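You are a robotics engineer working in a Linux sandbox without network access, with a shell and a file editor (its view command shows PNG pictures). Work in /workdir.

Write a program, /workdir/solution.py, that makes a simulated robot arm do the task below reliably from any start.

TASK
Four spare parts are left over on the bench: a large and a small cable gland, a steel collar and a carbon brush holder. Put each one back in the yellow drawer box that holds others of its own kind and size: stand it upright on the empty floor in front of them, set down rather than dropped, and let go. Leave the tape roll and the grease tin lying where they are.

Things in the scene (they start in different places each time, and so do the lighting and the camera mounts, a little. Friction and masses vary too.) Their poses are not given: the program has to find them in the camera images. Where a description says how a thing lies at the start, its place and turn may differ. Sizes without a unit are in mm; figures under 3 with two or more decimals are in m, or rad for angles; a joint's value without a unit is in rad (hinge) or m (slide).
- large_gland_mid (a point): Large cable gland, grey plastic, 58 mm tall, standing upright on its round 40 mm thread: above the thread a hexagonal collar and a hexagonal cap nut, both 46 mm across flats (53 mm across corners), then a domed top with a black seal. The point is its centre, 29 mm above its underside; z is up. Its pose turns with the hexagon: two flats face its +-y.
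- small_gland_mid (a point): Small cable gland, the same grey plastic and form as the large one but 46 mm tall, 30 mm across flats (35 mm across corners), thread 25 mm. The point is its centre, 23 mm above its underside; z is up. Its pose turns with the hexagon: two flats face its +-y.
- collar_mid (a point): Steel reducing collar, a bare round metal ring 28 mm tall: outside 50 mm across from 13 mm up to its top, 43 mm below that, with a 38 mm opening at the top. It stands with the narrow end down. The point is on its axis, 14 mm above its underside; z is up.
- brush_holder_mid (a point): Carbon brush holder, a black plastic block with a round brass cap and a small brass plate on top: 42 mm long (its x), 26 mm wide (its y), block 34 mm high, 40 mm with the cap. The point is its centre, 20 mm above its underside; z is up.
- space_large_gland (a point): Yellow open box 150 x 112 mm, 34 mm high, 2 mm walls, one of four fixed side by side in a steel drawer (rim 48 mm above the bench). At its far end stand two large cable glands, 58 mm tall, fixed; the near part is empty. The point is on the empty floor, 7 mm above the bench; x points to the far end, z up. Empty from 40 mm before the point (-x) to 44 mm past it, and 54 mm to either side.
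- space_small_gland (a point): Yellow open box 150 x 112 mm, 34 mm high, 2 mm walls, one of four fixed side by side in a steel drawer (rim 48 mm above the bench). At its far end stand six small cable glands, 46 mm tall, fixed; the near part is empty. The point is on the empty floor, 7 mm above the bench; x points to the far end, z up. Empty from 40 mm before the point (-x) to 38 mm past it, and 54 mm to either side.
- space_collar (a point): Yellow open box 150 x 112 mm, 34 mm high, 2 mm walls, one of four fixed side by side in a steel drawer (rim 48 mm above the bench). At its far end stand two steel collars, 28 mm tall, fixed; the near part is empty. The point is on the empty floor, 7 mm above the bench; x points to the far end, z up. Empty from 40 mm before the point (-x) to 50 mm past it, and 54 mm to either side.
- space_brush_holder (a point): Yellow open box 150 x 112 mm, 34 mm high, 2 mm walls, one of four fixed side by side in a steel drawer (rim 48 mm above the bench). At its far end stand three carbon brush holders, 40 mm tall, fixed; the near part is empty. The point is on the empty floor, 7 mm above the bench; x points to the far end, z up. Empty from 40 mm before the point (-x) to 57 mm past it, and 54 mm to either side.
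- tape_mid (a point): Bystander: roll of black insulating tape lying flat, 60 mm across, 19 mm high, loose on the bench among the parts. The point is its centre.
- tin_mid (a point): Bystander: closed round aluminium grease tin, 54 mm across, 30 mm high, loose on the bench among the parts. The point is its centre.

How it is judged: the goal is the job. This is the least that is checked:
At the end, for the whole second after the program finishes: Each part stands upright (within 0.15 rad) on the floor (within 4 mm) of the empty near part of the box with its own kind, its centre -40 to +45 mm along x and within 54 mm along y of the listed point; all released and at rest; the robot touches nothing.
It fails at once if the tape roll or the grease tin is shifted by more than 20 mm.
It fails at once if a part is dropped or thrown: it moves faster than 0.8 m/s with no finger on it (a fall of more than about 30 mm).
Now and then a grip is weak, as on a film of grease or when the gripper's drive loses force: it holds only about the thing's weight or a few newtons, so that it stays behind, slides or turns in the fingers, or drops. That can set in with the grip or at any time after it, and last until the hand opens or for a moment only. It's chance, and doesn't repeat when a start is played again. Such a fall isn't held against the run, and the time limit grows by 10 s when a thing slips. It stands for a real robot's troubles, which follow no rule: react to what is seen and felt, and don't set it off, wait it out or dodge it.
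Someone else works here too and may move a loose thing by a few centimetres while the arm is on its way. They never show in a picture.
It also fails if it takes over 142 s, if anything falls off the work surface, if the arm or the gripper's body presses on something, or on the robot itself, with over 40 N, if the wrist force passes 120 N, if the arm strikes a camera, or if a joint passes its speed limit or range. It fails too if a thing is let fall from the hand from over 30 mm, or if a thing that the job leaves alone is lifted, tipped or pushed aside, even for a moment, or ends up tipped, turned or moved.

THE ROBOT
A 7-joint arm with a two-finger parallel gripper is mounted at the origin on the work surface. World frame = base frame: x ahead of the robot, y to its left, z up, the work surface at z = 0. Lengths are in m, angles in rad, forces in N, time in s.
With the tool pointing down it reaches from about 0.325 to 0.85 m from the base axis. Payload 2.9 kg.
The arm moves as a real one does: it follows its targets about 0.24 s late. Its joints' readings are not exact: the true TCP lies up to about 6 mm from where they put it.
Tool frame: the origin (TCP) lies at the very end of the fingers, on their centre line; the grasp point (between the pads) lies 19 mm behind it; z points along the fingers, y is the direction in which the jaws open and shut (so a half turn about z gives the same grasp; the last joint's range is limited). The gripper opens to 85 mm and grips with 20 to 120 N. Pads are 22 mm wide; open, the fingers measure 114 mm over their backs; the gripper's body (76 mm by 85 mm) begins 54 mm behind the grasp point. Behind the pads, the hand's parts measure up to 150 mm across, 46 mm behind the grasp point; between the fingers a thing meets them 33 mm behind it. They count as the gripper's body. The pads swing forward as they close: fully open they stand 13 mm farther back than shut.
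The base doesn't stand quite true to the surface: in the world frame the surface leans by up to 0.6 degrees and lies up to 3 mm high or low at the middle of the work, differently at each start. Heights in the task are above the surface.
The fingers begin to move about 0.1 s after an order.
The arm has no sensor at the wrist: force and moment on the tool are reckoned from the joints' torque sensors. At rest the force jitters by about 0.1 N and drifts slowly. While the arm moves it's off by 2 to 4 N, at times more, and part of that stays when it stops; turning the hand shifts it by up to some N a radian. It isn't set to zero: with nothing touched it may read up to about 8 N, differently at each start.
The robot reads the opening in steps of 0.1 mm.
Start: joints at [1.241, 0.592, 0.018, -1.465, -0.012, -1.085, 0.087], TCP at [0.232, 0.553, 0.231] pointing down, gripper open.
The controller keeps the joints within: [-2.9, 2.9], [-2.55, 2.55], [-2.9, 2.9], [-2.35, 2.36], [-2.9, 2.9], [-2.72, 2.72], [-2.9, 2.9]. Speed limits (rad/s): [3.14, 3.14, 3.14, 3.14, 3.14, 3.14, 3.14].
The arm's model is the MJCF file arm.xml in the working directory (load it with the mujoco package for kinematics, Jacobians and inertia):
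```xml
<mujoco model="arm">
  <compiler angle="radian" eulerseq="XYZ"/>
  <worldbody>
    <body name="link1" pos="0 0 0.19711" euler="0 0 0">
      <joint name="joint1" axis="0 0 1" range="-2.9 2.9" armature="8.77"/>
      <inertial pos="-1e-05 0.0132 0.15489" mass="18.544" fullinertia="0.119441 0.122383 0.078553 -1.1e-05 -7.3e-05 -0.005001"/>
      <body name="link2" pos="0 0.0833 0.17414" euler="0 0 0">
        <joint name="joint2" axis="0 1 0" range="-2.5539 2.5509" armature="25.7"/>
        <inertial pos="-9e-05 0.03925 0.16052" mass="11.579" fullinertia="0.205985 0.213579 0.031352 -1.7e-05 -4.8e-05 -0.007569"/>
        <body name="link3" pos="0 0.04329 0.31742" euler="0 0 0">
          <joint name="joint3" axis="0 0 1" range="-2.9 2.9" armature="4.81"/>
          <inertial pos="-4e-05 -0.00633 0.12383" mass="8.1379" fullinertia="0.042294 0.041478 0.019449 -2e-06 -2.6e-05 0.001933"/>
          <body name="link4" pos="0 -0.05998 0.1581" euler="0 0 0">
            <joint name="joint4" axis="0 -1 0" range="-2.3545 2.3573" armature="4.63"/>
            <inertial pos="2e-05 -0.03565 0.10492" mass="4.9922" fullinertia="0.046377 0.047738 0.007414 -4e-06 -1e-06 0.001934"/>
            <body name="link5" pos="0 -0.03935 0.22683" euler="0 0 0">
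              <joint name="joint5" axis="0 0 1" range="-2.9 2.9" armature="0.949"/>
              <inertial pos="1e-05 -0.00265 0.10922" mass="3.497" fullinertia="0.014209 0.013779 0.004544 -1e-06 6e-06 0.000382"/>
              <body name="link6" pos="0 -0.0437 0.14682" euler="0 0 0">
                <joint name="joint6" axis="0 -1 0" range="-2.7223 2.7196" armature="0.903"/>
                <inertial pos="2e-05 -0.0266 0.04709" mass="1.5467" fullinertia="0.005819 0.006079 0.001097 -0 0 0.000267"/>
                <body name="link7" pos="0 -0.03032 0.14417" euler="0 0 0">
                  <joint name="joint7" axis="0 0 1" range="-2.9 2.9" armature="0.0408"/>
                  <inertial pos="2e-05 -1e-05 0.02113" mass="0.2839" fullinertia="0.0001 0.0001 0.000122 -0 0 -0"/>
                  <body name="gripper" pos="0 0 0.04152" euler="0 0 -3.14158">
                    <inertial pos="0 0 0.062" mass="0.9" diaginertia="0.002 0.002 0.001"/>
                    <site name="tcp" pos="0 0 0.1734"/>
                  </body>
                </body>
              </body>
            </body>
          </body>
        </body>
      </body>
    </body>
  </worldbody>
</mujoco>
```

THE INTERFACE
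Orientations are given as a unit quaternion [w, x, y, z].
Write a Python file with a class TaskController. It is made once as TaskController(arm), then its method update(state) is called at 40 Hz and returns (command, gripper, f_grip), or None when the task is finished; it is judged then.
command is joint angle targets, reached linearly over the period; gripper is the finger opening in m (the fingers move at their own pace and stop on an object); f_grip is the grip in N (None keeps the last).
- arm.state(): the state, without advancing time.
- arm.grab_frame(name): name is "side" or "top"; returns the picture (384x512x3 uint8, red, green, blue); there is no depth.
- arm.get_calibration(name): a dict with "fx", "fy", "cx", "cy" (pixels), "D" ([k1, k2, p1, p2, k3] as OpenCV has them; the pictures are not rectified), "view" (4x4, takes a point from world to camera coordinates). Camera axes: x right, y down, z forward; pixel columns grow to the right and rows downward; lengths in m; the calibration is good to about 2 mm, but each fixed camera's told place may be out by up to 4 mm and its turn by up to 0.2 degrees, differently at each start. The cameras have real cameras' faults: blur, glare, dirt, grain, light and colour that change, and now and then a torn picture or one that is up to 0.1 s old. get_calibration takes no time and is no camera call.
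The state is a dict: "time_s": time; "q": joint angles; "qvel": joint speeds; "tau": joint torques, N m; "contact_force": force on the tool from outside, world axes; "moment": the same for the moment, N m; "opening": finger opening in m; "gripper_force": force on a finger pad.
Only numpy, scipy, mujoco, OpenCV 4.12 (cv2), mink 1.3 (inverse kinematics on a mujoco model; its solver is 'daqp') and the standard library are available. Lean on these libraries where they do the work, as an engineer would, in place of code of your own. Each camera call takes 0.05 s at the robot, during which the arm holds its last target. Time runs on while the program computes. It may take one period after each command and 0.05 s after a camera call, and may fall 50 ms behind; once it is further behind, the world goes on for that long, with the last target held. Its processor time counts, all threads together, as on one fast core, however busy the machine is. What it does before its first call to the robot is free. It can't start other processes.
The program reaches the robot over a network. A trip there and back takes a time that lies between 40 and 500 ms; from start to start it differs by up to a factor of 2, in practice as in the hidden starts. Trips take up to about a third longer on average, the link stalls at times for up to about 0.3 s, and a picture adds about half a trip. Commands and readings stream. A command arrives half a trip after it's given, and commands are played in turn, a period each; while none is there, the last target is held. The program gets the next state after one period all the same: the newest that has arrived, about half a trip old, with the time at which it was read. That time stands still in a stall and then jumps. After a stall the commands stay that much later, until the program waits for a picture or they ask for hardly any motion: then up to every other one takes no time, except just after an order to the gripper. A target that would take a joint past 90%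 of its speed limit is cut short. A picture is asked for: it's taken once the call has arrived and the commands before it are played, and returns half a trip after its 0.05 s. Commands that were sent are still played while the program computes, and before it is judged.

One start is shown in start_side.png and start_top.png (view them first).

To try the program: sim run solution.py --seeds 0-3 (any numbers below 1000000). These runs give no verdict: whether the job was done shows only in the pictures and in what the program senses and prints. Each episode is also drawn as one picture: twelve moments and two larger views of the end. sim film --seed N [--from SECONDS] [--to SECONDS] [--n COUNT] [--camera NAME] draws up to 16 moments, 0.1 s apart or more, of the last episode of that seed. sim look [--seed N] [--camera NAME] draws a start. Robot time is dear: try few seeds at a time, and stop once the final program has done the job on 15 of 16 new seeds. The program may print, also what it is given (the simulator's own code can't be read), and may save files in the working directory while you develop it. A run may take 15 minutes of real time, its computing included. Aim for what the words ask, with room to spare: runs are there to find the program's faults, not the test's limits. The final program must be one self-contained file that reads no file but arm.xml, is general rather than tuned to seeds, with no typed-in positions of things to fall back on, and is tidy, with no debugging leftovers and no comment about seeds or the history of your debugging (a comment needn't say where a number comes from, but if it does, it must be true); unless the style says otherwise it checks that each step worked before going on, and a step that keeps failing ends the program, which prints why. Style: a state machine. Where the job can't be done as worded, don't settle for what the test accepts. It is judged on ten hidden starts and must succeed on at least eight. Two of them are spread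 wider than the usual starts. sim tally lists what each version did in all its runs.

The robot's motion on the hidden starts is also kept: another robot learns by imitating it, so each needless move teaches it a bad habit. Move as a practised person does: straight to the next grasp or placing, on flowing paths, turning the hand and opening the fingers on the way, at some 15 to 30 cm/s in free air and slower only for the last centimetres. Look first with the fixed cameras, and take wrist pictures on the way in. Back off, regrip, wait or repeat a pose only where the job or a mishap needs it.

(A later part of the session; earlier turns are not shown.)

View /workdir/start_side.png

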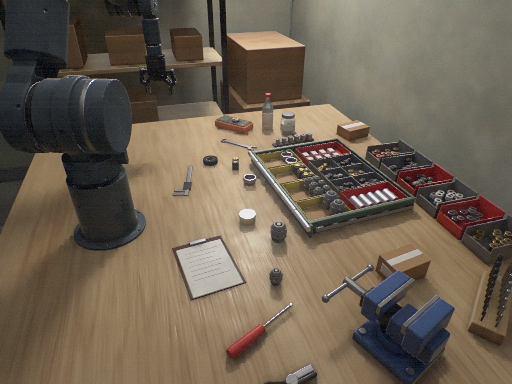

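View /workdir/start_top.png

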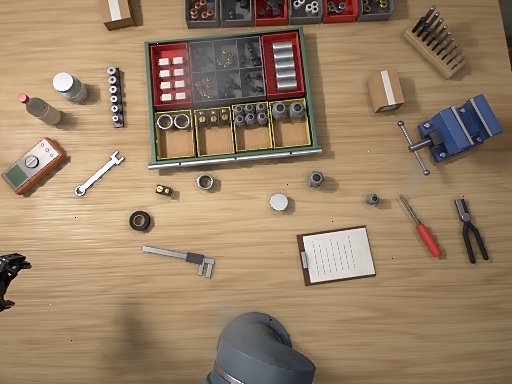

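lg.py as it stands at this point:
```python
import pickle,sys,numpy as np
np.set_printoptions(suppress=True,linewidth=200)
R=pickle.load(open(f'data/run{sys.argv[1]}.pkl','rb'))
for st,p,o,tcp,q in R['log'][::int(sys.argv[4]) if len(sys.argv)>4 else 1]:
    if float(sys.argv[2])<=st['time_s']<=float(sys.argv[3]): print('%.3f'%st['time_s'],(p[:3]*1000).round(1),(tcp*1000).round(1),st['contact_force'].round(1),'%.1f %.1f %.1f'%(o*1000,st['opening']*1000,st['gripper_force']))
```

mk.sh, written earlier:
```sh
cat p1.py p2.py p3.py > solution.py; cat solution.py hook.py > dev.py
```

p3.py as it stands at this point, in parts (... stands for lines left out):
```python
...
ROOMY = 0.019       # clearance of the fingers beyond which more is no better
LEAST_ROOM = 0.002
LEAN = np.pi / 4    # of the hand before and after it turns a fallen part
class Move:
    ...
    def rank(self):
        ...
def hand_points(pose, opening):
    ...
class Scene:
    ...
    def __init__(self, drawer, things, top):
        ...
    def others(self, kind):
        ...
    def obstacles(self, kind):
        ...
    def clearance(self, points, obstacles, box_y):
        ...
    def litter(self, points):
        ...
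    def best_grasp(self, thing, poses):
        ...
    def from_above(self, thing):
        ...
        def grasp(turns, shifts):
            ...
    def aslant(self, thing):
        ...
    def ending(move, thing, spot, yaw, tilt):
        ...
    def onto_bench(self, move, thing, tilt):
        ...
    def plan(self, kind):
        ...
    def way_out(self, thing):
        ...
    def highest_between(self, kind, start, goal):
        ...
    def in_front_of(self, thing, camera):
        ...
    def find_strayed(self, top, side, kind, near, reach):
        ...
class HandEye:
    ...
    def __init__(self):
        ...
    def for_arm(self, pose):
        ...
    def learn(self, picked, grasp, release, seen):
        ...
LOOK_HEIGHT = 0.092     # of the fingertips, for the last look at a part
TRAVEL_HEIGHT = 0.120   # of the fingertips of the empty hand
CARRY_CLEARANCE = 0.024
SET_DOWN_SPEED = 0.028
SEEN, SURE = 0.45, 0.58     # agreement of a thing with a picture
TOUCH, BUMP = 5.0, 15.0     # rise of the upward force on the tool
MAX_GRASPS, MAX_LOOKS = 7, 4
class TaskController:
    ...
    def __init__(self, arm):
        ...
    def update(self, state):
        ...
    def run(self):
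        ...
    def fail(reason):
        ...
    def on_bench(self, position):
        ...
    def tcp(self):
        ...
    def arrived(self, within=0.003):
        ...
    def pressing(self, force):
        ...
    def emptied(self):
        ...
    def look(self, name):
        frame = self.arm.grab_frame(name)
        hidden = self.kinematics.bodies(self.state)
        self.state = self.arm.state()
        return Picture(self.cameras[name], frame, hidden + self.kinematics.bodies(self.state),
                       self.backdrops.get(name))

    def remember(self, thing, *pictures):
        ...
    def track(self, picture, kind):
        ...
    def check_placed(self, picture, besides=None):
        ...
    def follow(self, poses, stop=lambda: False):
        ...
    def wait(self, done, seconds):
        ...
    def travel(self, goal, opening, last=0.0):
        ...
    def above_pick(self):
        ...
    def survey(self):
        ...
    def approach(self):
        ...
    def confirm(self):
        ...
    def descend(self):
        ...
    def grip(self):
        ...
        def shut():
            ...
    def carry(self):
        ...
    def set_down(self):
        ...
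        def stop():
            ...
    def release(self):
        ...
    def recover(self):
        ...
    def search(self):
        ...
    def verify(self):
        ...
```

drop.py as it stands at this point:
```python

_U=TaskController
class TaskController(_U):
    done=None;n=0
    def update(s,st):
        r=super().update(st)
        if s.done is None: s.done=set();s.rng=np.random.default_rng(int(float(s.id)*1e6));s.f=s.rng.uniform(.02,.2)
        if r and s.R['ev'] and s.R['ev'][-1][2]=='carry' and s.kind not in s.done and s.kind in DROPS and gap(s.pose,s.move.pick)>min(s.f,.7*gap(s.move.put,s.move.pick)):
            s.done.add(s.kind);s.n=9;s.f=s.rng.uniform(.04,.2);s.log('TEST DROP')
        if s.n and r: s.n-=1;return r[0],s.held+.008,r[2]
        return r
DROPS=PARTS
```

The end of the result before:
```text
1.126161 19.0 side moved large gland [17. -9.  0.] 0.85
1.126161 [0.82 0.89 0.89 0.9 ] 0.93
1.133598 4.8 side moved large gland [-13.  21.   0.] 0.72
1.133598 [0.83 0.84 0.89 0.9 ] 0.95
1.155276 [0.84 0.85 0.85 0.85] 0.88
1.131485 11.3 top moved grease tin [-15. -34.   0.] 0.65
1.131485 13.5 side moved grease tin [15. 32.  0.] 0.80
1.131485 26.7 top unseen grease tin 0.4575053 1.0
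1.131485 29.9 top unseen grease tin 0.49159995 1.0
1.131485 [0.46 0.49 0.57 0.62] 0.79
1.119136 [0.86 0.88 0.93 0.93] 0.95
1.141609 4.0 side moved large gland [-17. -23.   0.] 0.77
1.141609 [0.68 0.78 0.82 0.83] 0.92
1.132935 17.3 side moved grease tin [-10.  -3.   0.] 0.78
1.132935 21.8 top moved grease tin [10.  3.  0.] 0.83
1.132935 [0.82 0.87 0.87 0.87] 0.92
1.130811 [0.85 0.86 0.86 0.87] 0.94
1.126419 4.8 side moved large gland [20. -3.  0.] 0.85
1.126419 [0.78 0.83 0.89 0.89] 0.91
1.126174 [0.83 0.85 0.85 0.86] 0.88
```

```bash
cd /workdir; python3 - <<'E'
import pickle,cv2,numpy as np,glob
R=pickle.load(open('data/run1.132935.pkl','rb'));F=[f for f in R['frames'] if f[1]=='side']
cv2.imwrite('pics/a.png',np.hstack([cv2.resize(f[2][...,::-1],None,fx=1.7,fy=1.7) for f in F if f[0]<1 or 17<f[0]<18]))
n=0;bad=0
for p in glob.glob('data/run*.pkl'):
    R=pickle.load(open(p,'rb'))
    for c in('top','side'):
        F=[f for f in R['frames'] if f[1]==c];g=lambda f:f[2][:,380:].astype(np.float32).mean(2)
        for f in F[1:]:
            s=[cv2.phaseCorrelate(g(F[0])[r:r+64],g(f)[r:r+64])[0][0] for r in range(64,321,64)];n+=1
            if np.abs(s).max()>.8: bad+=1;print(p,c,'%.1f'%f[0],np.round(s,1))
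print(bad,n)
E
```

View /workdir/pics/a.png

```text
data/run1.126174.pkl top 9.5 [0.7 0.8 0.4 0.6 0.5]
data/run1.126174.pkl top 13.8 [0.7 1.  0.4 0.4 0.5]
data/run1.126174.pkl top 23.8 [0.8 0.7 0.4 0.6 0.5]
data/run1.132696.pkl side 25.2 [1.  0.5 0.5 0.5 0.5]
data/run1.119136.pkl side 10.4 [-1.3  0.5  0.5  0.5  0.5]
data/run1.131485.pkl top 11.3 [ 0.6  0.7  0.5  0.5 -2.5]
data/run1.141609.pkl top 16.7 [0.4 0.5 0.6 0.3 1.2]
data/run1.126419.pkl top 9.4 [0.5 0.6 0.5 0.5 0.9]
data/run1.126419.pkl top 20.7 [0.5 0.6 0.5 0.5 1.1]
9 218
```

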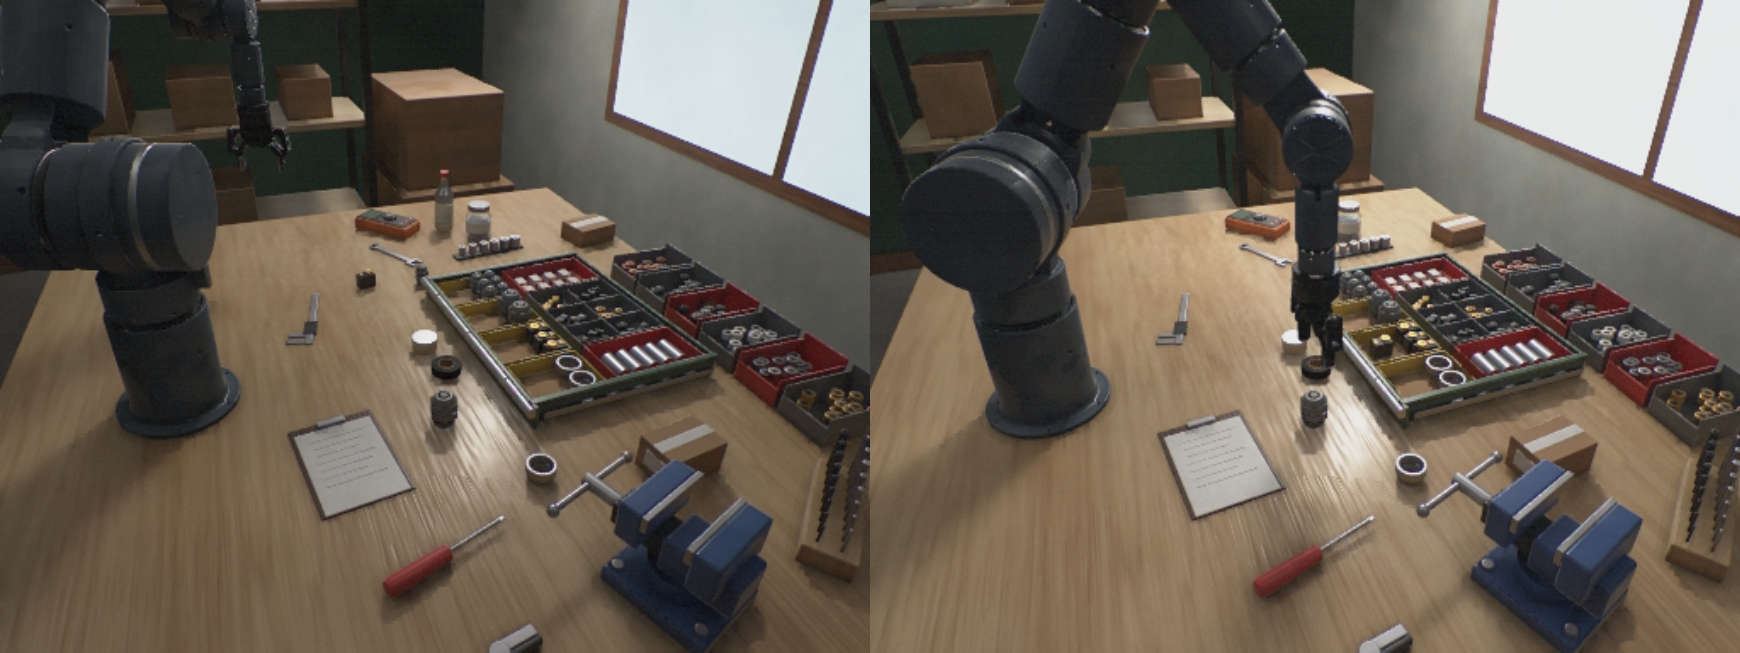

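```bash
cd /workdir; python3 - <<'E'
def rep(a,b):
    global s
    assert a in s,a
    s=s.replace(a,b)
s=open('p3.py').read()
rep('''        hidden = self.kinematics.bodies(self.state)
        self.state = self.arm.state()
        return Picture(self.cameras[name], frame, hidden + self.kinematics.bodies(self.state),
                       self.backdrops.get(name))''','''        before, self.state = self.state, self.arm.state()
        swept = [np.vstack(pair) for pair in zip(self.kinematics.bodies(before), self.kinematics.bodies(self.state))]
        return Picture(self.cameras[name], frame, swept, self.backdrops.get(name))''')
open('p3.py','w').write(s)
E
sh mk.sh; cat dev.py drop.py > devdrop.py; echo 'DROPS=(SMALL,COLLAR)' >> devdrop.py; cat dev.py drop.py > devdrop2.py; echo 'DROPS=(HOLDER,LARGE)' >> devdrop2.py; sed -i 's/min(s.f,.7\*gap/min(2*s.f,.97*gap/' devdrop2.py;  sim run devdrop.py --seeds 4-5 | cut -c1-150; sim run devdrop2.py --seeds 6-7 | cut -c1-150
```

```text
seed 4: ran (67.98 s, 2.21 s of it while the program computed)
  peaks (forces smoothed over 0.04 s; joint_speed as a share of its limit): {'wrist_N': 45.5, 'joint_speed': 0.52}
  printed:
    id 1.132696
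    0.36 scores [0.73, 0.82, 0.82, 0.72, 0.9, 0.9]
    6.46 brush holder held 26.4/26.0 room 24 open 74 [ 0.44 -0.23  0.01  1.16  0.  ] -> [ 0.64  0.23  0.02 -0.08  0.  ]
    10.28    down -0.3 
    13.83    placed brush holder 0.69 [-1.1 -0.4] off [-0.7  4.6]
    14.18 small gland held 32.8/34.6 room 21 open 83 [0.47 0.01 0.01 0.26 0.  ] -> [ 0.61 -0.12  0.02 -0.08  0.  ]
    15.12 TEST DROP
    15.73    down 62.8 SLIPPED F 0
    15.77 RECOVER [ 591. -109.   79.] minF 0.0
    18.29 SEARCH small gland [ 486. -212.   15.] yaw -0.06 LYING sc 0.78 frame 6
    22.16 small gland held 32.5/34.6 room 24 open 83 [ 0.49 -0.21  0.01 -0.06  0.  ] -> [ 0.48 -0.27  0.01  1.06  0.  ]
    24.63    down 0.8 
    27.43 SEARCH small gland [ 481. -270.   15.] yaw 1.03 LYING sc 0.84 frame 9
    31.23 small gland held 32.3/34.6 room 12 open 83 [ 0.48 -0.27  0.02  1.03  0.79] -> [ 0.48 -0.27  0.02  1.06 -0.79]
    35.58    down 4.7 
    39.06 SEARCH small gland [ 478. -279.   23.] yaw 0.31 up sc 0.85 frame 12
    42.73 small gland held 32.8/34.6 room 24 open 83 [ 0.48 -0.28  0.01  0.31  0.  ] -> [ 0.61 -0.12  0.02 -0.08  0.  ]
    45.32    down -0.2 
    47.75    placed small gland 0.74 [0.5 0.1] off [-0.7  4.6]
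    49.21 large gland held 51.8/53.1 room 16 open 85 [ 0.5   0.15  0.02 -0.6   0.  ] -> [ 0.62 -0.    0.02 -0.08  0.  ]
    51.76    down 0.9 
    53.79    placed large gland 0.69 [ 0.9 -5.5] off [-0.7  4.6]
    55.33 collar held 47.2/49.9 room 18 open 85 [ 0.45 -0.09  0.01 -0.08  0.  ] -> [ 0.63  0.11  0.02 -0.08  0.  ]
    56.26 TEST DROP
    56.94 RECOVER [569.  34.  83.] minF 0.0
    58.99 SEARCH collar [510. -32.  14.] yaw 3.14 up sc 0.73 frame 19
    62.49 collar held 47.1/49.9 room 17 open 85 [ 0.51 -0.03  0.01 -0.08  0.  ] -> [ 0.63  0.11  0.02 -0.08  0.  ]
    64.98    down 0.6 
    66.50    placed collar 0.75 [-0.9  0.2] off [-0.7  4.6]
    Done: all four parts stand in their boxes.
seed 5: ran (65.64 s, 3.63 s of it while the program computed)
  peaks (forces smoothed over 0.04 s; joint_speed as a share of its limit): {'wrist_N': 34.75, 'joint_speed': 0.9}
  printed:
    id 1.118945
    0.29 scores [0.75, 0.78, 0.7, 0.76, 0.85, 0.79]
    6.42 small gland held 32.7/34.6 room 24 open 83 [ 0.39 -0.31  0.01  0.36  0.  ] -> [ 0.59 -0.05  0.02 -0.05  0.  ]
    7.28 TEST DROP
    7.88 RECOVER [ 475. -204.   95.] minF 0.0
    12.13 SEARCH small gland [ 402. -150.   15.] yaw 5.13 LYING sc 0.70 frame 5
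    16.82 small gland held 45.2/46.0 room 19 open 85 [ 0.4  -0.15  0.01  0.41  0.  ] -> [ 0.39 -0.27  0.01 -0.61  0.  ]
    20.25    down -0.4 SLIPPED F 16
    22.85 SEARCH small gland [ 392. -272.   15.] yaw 4.08 LYING sc 0.73 frame 8
    25.49 unseen side large gland shows 0.00 0.00
    26.94 small gland held 32.0/34.6 room 24 open 83 [ 0.39 -0.27  0.02  0.94 -0.79] -> [ 0.39 -0.27  0.02  0.97  0.79]
    31.08    down 2.9 
    33.94 SEARCH small gland [ 390. -272.   23.] yaw 3.50 up sc 0.73 frame 11
    35.77 unseen side large gland shows 0.10 0.00
    37.44 small gland held 32.7/34.6 room 24 open 83 [ 0.39 -0.27  0.01  0.36  0.  ] -> [ 0.59 -0.05  0.02 -0.05  0.  ]
    40.45    down 1.8 
    42.31    placed small gland 0.78 [5.7 9.6] off [0.  4.5]
    43.73 large gland held 51.6/53.1 room 16 open 85 [ 0.46 -0.14  0.02 -0.43  0.  ] -> [ 0.6   0.19  0.02 -0.05  0.  ]
    46.75    down 2.8 
    49.05    placed large gland 0.80 [ 4.9 13.1] off [0.  4.5]
    50.59 brush holder held 25.5/26.0 room 24 open 74 [ 0.42 -0.05  0.01 -0.26  0.  ] -> [ 0.6   0.07  0.02 -0.05  0.  ]
    53.08    down 1.6 
    55.83    placed brush holder 0.85 [0.8 1.5] off [0.1 5.6]
    57.33 collar held 48.0/49.9 room 18 open 85 [ 0.4   0.35  0.01 -0.05  0.  ] -> [ 0.58 -0.17  0.02 -0.05  0.  ]
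    58.31 TEST DROP
    58.96 RECOVER [464. 152.  82.] minF 0.0
    61.17 MOVED top grease tin [440. 200.  15.] yaw 0.00 up sc 0.79 -> grease tin [447. 164.  15.] yaw 0.00 up sc 0.81
    Stopped: the collar was not found again.
    63.88 SEARCH collar [397. 349.  14.] yaw 0.00 up sc 0.76 frame 26
seed 4 drawn, picture: /workdir/pics/film_24_4.png
seed 5 drawn, picture: /workdir/pics/film_24_5.png
2 run
seed 6: stopped at 22.92 s: the force at the wrist passed 120 N (22.92 s, 2.97 s of it while the program computed)
  peaks (forces smoothed over 0.04 s; joint_speed as a share of its limit): {'wrist_N': 122.85, 'joint_speed': 0.55}
  printed:
    id 1.127500
    0.38 scores [0.68, 0.82, 0.78, 0.71, 0.85, 0.82]
    6.98 brush holder held 25.3/26.0 room 24 open 74 [ 0.42 -0.4   0.01  1.35  0.  ] -> [ 0.56 -0.2   0.02 -0.02  0.  ]
    8.72 TEST DROP
    9.32    down 39.4 SLIPPED F 0
    9.36 RECOVER [ 555. -213.   55.] minF 0.0
    15.11 SEARCH brush holder [ 563. -175.   20.] yaw -0.10 LYING sc 0.58 frame 5
    19.38 unseen side small gland shows 0.33 0.22
    20.87 large gland held 52.0/53.1 room 16 open 85 [ 0.39 -0.17  0.02  0.48  0.  ] -> [ 0.56 -0.08  0.02 -0.02  0.  ]
    22.22 TEST DROP
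    22.77    down 38.2 SLIPPED F 5
seed 7: stopped at 66.23 s: the force at the wrist passed 120 N (66.23 s, 5.62 s of it while the program computed)
  peaks (forces smoothed over 0.04 s; joint_speed as a share of its limit): {'wrist_N': 120.69, 'joint_speed': 0.5}
  printed:
    id 1.105515
    0.35 scores [0.75, 0.84, 0.83, 0.73, 0.88, 0.87]
    5.25 small gland held 32.7/34.6 room 24 open 83 [0.41 0.12 0.01 1.14 0.  ] -> [ 0.64  0.17  0.02 -0.05  0.  ]
    8.00    down 2.7 
    10.30    placed small gland 0.70 [4.2 6.7] off [0.  4.5]
    11.74 large gland held 52.0/53.1 room 16 open 85 [ 0.46 -0.04  0.02 -0.98  0.  ] -> [ 0.63 -0.07  0.02 -0.05  0.  ]
    12.74 RECOVER [464. -47.  66.] minF 2.454767367162276
    15.20 large gland held 51.8/53.1 room 16 open 85 [ 0.46 -0.04  0.02 -0.98  0.  ] -> [ 0.63 -0.07  0.02 -0.05  0.  ]
    16.35 TEST DROP
    16.89    down 57.5 SLIPPED F 17
    20.42 collar held 47.8/49.9 room 17 open 85 [ 0.45 -0.28  0.01 -0.05  0.  ] -> [ 0.64  0.29  0.02 -0.05  0.  ]
    24.34    down 5.9 
    24.57    unchecked large gland shows 1.00 sc 0.52
    26.30    unchecked large gland shows 0.85 sc 0.70
    26.30    placed collar 0.77 [-0.2  8.5] off [0.  4.5]
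    27.64    unchecked large gland shows 1.00 sc 0.52
    27.78 brush holder held 25.5/26.0 room 10 open 46 [ 0.49  0.25  0.01 -0.82  0.  ] -> [ 0.63  0.05  0.02 -0.05  0.  ]
    29.24 TEST DROP
    29.87    down 41.2 SLIPPED F 0
    29.88 RECOVER [627.  45.  57.] minF 0.0
    32.49    unchecked large gland shows 1.00 sc 0.51
    32.49 SEARCH brush holder [626.  56.  28.] yaw 0.13 LYING sc 0.62 frame 12
    35.20    unchecked large gland shows 0.85 sc 0.65
    37.20 RECOVER [626.  51.  35.] minF 0.0
    39.77    unchecked large gland shows 1.00 sc 0.51
    39.77 SEARCH brush holder [626.  56.  28.] yaw 0.02 LYING sc 0.62 frame 15
    42.49    unchecked large gland shows 0.85 sc 0.65
    44.71 RECOVER [626.  51.  35.] minF 0.0
    47.67    unchecked large gland shows 1.00 sc 0.51
    47.67 SEARCH brush holder [627.  54.  28.] yaw 0.11 LYING sc 0.61 frame 18
    50.37    unchecked large gland shows 0.85 sc 0.65
    52.36 RECOVER [627.  49.  35.] minF 0.0
    55.00    unchecked large gland shows 1.00 sc 0.51
    55.00 SEARCH brush holder [627.  55.  28.] yaw -0.01 LYING sc 0.63 frame 21
    57.69    unchecked large gland shows 0.85 sc 0.57
    59.59 RECOVER [627.  50.  35.] minF 0.0
    62.42    unchecked large gland shows 1.00 sc 0.51
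    62.42 SEARCH brush holder [628.  53.  28.] yaw -0.09 LYING sc 0.63 frame 24
    65.12    unchecked large gland shows 0.85 sc 0.65
    66.06 RECOVER [629.  49.  34.] minF 0.0
seed 6 drawn, picture: /workdir/pics/film_26_6.png
seed 7 drawn, picture: /workdir/pics/film_26_7.png
2 run
```

```bash
cd /workdir; python3 - <<'E'
import pickle,cv2,numpy as np
rows=[]
R=pickle.load(open('data/run1.118945.pkl','rb'));F=R['frames']
rows.append(np.hstack([cv2.resize(F[i][2][b][...,::-1],None,fx=3,fy=3,interpolation=cv2.INTER_CUBIC) for i,b in((20,np.s_[110:250,100:300]),(26,np.s_[110:250,100:300]),(27,np.s_[130:270,170:370]))]))
R=pickle.load(open('data/run1.105515.pkl','rb'));F=R['frames']
rows.append(np.hstack([cv2.resize(F[i][2][b][...,::-1],None,fx=6,fy=6,interpolation=cv2.INTER_CUBIC) for i,b in((12,np.s_[100:170,195:295]),(24,np.s_[100:170,195:295]),(13,np.s_[150:220,250:350]))]))
im=cv2.imread('pics/film_26_6.png')[675:]
rows.append(np.hstack([cv2.resize(im[110:250,200:500],None,fx=3,fy=3,interpolation=cv2.INTER_CUBIC),cv2.resize(im[160:300,800:1100],None,fx=3,fy=3,interpolation=cv2.INTER_CUBIC)]))
cv2.imwrite('pics/a.png',np.vstack(rows))
import glob
E
python3 lg.py 1.105515 16.3 17.5 2;python3 lg.py 1.105515 36.2 37.8 3; python3 - <<'E'
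import pickle,numpy as np
np.set_printoptions(suppress=True,precision=2,linewidth=200)
R=pickle.load(open('/workdir/data/run1.118945.pkl','rb'))
L=R['log'][:-1];q=np.array([l[4] for l in L]);v=np.abs(np.diff(q,axis=0))/.025;last=-99
for i in np.flatnonzero(v.max(1)>1.9):
    print(L[i][0]['time_s'],[e[2] for e in R['ev'] if e[1]<=i][-1],v[i],q[i],L[i][1])
E
```

View /workdir/pics/a.png

```text
23.8333 approach [0.94 0.26 0.52 0.48 0.5  0.7  1.91] [-0.23  0.38  0.05 -2.24 -0.05 -0.31  0.02] [ 0.43 -0.13  0.14 -0.17 -0.22]
23.8667 approach [1.05 0.27 0.6  0.46 0.63 0.65 2.06] [-0.25  0.37  0.06 -2.25 -0.03 -0.29 -0.02] [ 0.43 -0.13  0.14 -0.14 -0.24]
23.8917 approach [1.16 0.28 0.7  0.44 0.76 0.6  2.22] [-0.28  0.36  0.08 -2.26 -0.02 -0.27 -0.08] [ 0.43 -0.13  0.14 -0.12 -0.25]
23.9083 approach [1.27 0.28 0.8  0.42 0.92 0.54 2.39] [-0.31  0.36  0.09 -2.27  0.   -0.26 -0.13] [ 0.43 -0.14  0.14 -0.09 -0.26]
23.9417 approach [1.39 0.28 0.9  0.39 1.09 0.47 2.58] [-0.34  0.35  0.11 -2.28  0.02 -0.24 -0.19] [ 0.43 -0.14  0.14 -0.07 -0.27]
23.9667 approach [1.45 0.26 0.92 0.31 1.38 0.37 2.9 ] [-0.38  0.34  0.14 -2.29  0.05 -0.23 -0.25] [ 0.43 -0.14  0.14 -0.05 -0.28]
23.9917 approach [1.22 0.15 0.57 0.03 2.16 0.15 3.74] [-0.41  0.33  0.16 -2.3   0.09 -0.22 -0.33] [ 0.43 -0.14  0.14 -0.02 -0.3 ]
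24.0167 approach [1.33 0.14 0.62 0.01 2.32 0.04 3.93] [-0.44  0.33  0.17 -2.3   0.14 -0.22 -0.42] [ 0.43 -0.15  0.14  0.   -0.31]
24.0333 approach [1.46 0.13 0.71 0.03 2.37 0.05 4.03] [-0.48  0.33  0.19 -2.3   0.2  -0.22 -0.52] [ 0.43 -0.15  0.14  0.03 -0.32]
24.0583 approach [1.58 0.12 0.78 0.04 2.38 0.13 4.07] [-0.51  0.32  0.21 -2.3   0.26 -0.22 -0.62] [ 0.43 -0.15  0.14  0.05 -0.33]
24.0917 approach [1.66 0.11 0.83 0.05 2.36 0.22 4.08] [-0.55  0.32  0.23 -2.3   0.32 -0.22 -0.72] [ 0.43 -0.15  0.14  0.08 -0.35]
24.1167 approach [1.62 0.05 0.71 0.12 2.41 0.34 4.18] [-0.59  0.32  0.25 -2.3   0.38 -0.23 -0.82] [ 0.43 -0.16  0.14  0.1  -0.36]
24.1333 approach [1.45 0.04 0.42 0.25 2.53 0.51 4.36] [-0.63  0.32  0.27 -2.3   0.44 -0.24 -0.93] [ 0.43 -0.16  0.14  0.13 -0.37]
24.1583 approach [1.24 0.14 0.09 0.36 2.55 0.67 4.43] [-0.67  0.32  0.28 -2.29  0.5  -0.25 -1.04] [ 0.42 -0.16  0.14  0.15 -0.38]
24.1917 approach [1.02 0.23 0.22 0.46 2.47 0.82 4.39] [-0.7   0.32  0.28 -2.28  0.56 -0.26 -1.15] [ 0.42 -0.16  0.14  0.17 -0.4 ]
24.2083 approach [0.82 0.31 0.49 0.53 2.3  0.95 4.24] [-0.73  0.33  0.27 -2.27  0.62 -0.29 -1.26] [ 0.42 -0.17  0.14  0.2  -0.41]
24.2333 approach [0.65 0.38 0.68 0.57 2.07 1.05 4.  ] [-0.75  0.34  0.26 -2.26  0.68 -0.31 -1.36] [ 0.42 -0.17  0.14  0.22 -0.42]
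24.2667 approach [0.54 0.43 0.8  0.59 1.81 1.13 3.71] [-0.76  0.35  0.24 -2.24  0.73 -0.34 -1.46] [ 0.42 -0.17  0.14  0.25 -0.43]
24.2833 approach [0.47 0.47 0.84 0.59 1.54 1.18 3.4 ] [-0.78  0.36  0.22 -2.23  0.78 -0.36 -1.56] [ 0.42 -0.17  0.14  0.27 -0.45]
24.3083 approach [0.43 0.49 0.84 0.59 1.28 1.21 3.09] [-0.79  0.37  0.2  -2.21  0.82 -0.39 -1.64] [ 0.42 -0.18  0.14  0.3  -0.46]
24.3417 approach [0.42 0.51 0.79 0.58 1.04 1.22 2.8 ] [-0.8   0.38  0.18 -2.2   0.85 -0.42 -1.72] [ 0.42 -0.18  0.14  0.32 -0.47]
24.3667 approach [0.43 0.52 0.72 0.57 0.82 1.23 2.53] [-0.81  0.39  0.16 -2.18  0.88 -0.45 -1.79] [ 0.42 -0.18  0.14  0.35 -0.48]
24.3917 approach [0.44 0.52 0.65 0.57 0.63 1.22 2.29] [-0.82  0.41  0.14 -2.17  0.9  -0.48 -1.85] [ 0.42 -0.18  0.14  0.37 -0.5 ]
24.4083 approach [0.46 0.53 0.57 0.57 0.46 1.21 2.07] [-0.83  0.42  0.13 -2.15  0.91 -0.51 -1.91] [ 0.42 -0.19  0.14  0.39 -0.51]
Traceback (most recent call last):
  File "<stdin>", line 5, in <module>
FileNotFoundError: [Errno 2] No such file or directory: 'data/run1.105515.pkl'
Traceback (most recent call last):
  File "/workdir/lg.py", line 3, in <module>
    R=pickle.load(open(f'data/run{sys.argv[1]}.pkl','rb'))
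                  ~~~~^^^^^^^^^^^^^^^^^^^^^^^^^^^^^^^^^^^
FileNotFoundError: [Errno 2] No such file or directory: 'data/run1.105515.pkl'
Traceback (most recent call last):
  File "/workdir/lg.py", line 3, in <module>
    R=pickle.load(open(f'data/run{sys.argv[1]}.pkl','rb'))
                  ~~~~^^^^^^^^^^^^^^^^^^^^^^^^^^^^^^^^^^^
FileNotFoundError: [Errno 2] No such file or directory: 'data/run1.105515.pkl'
```

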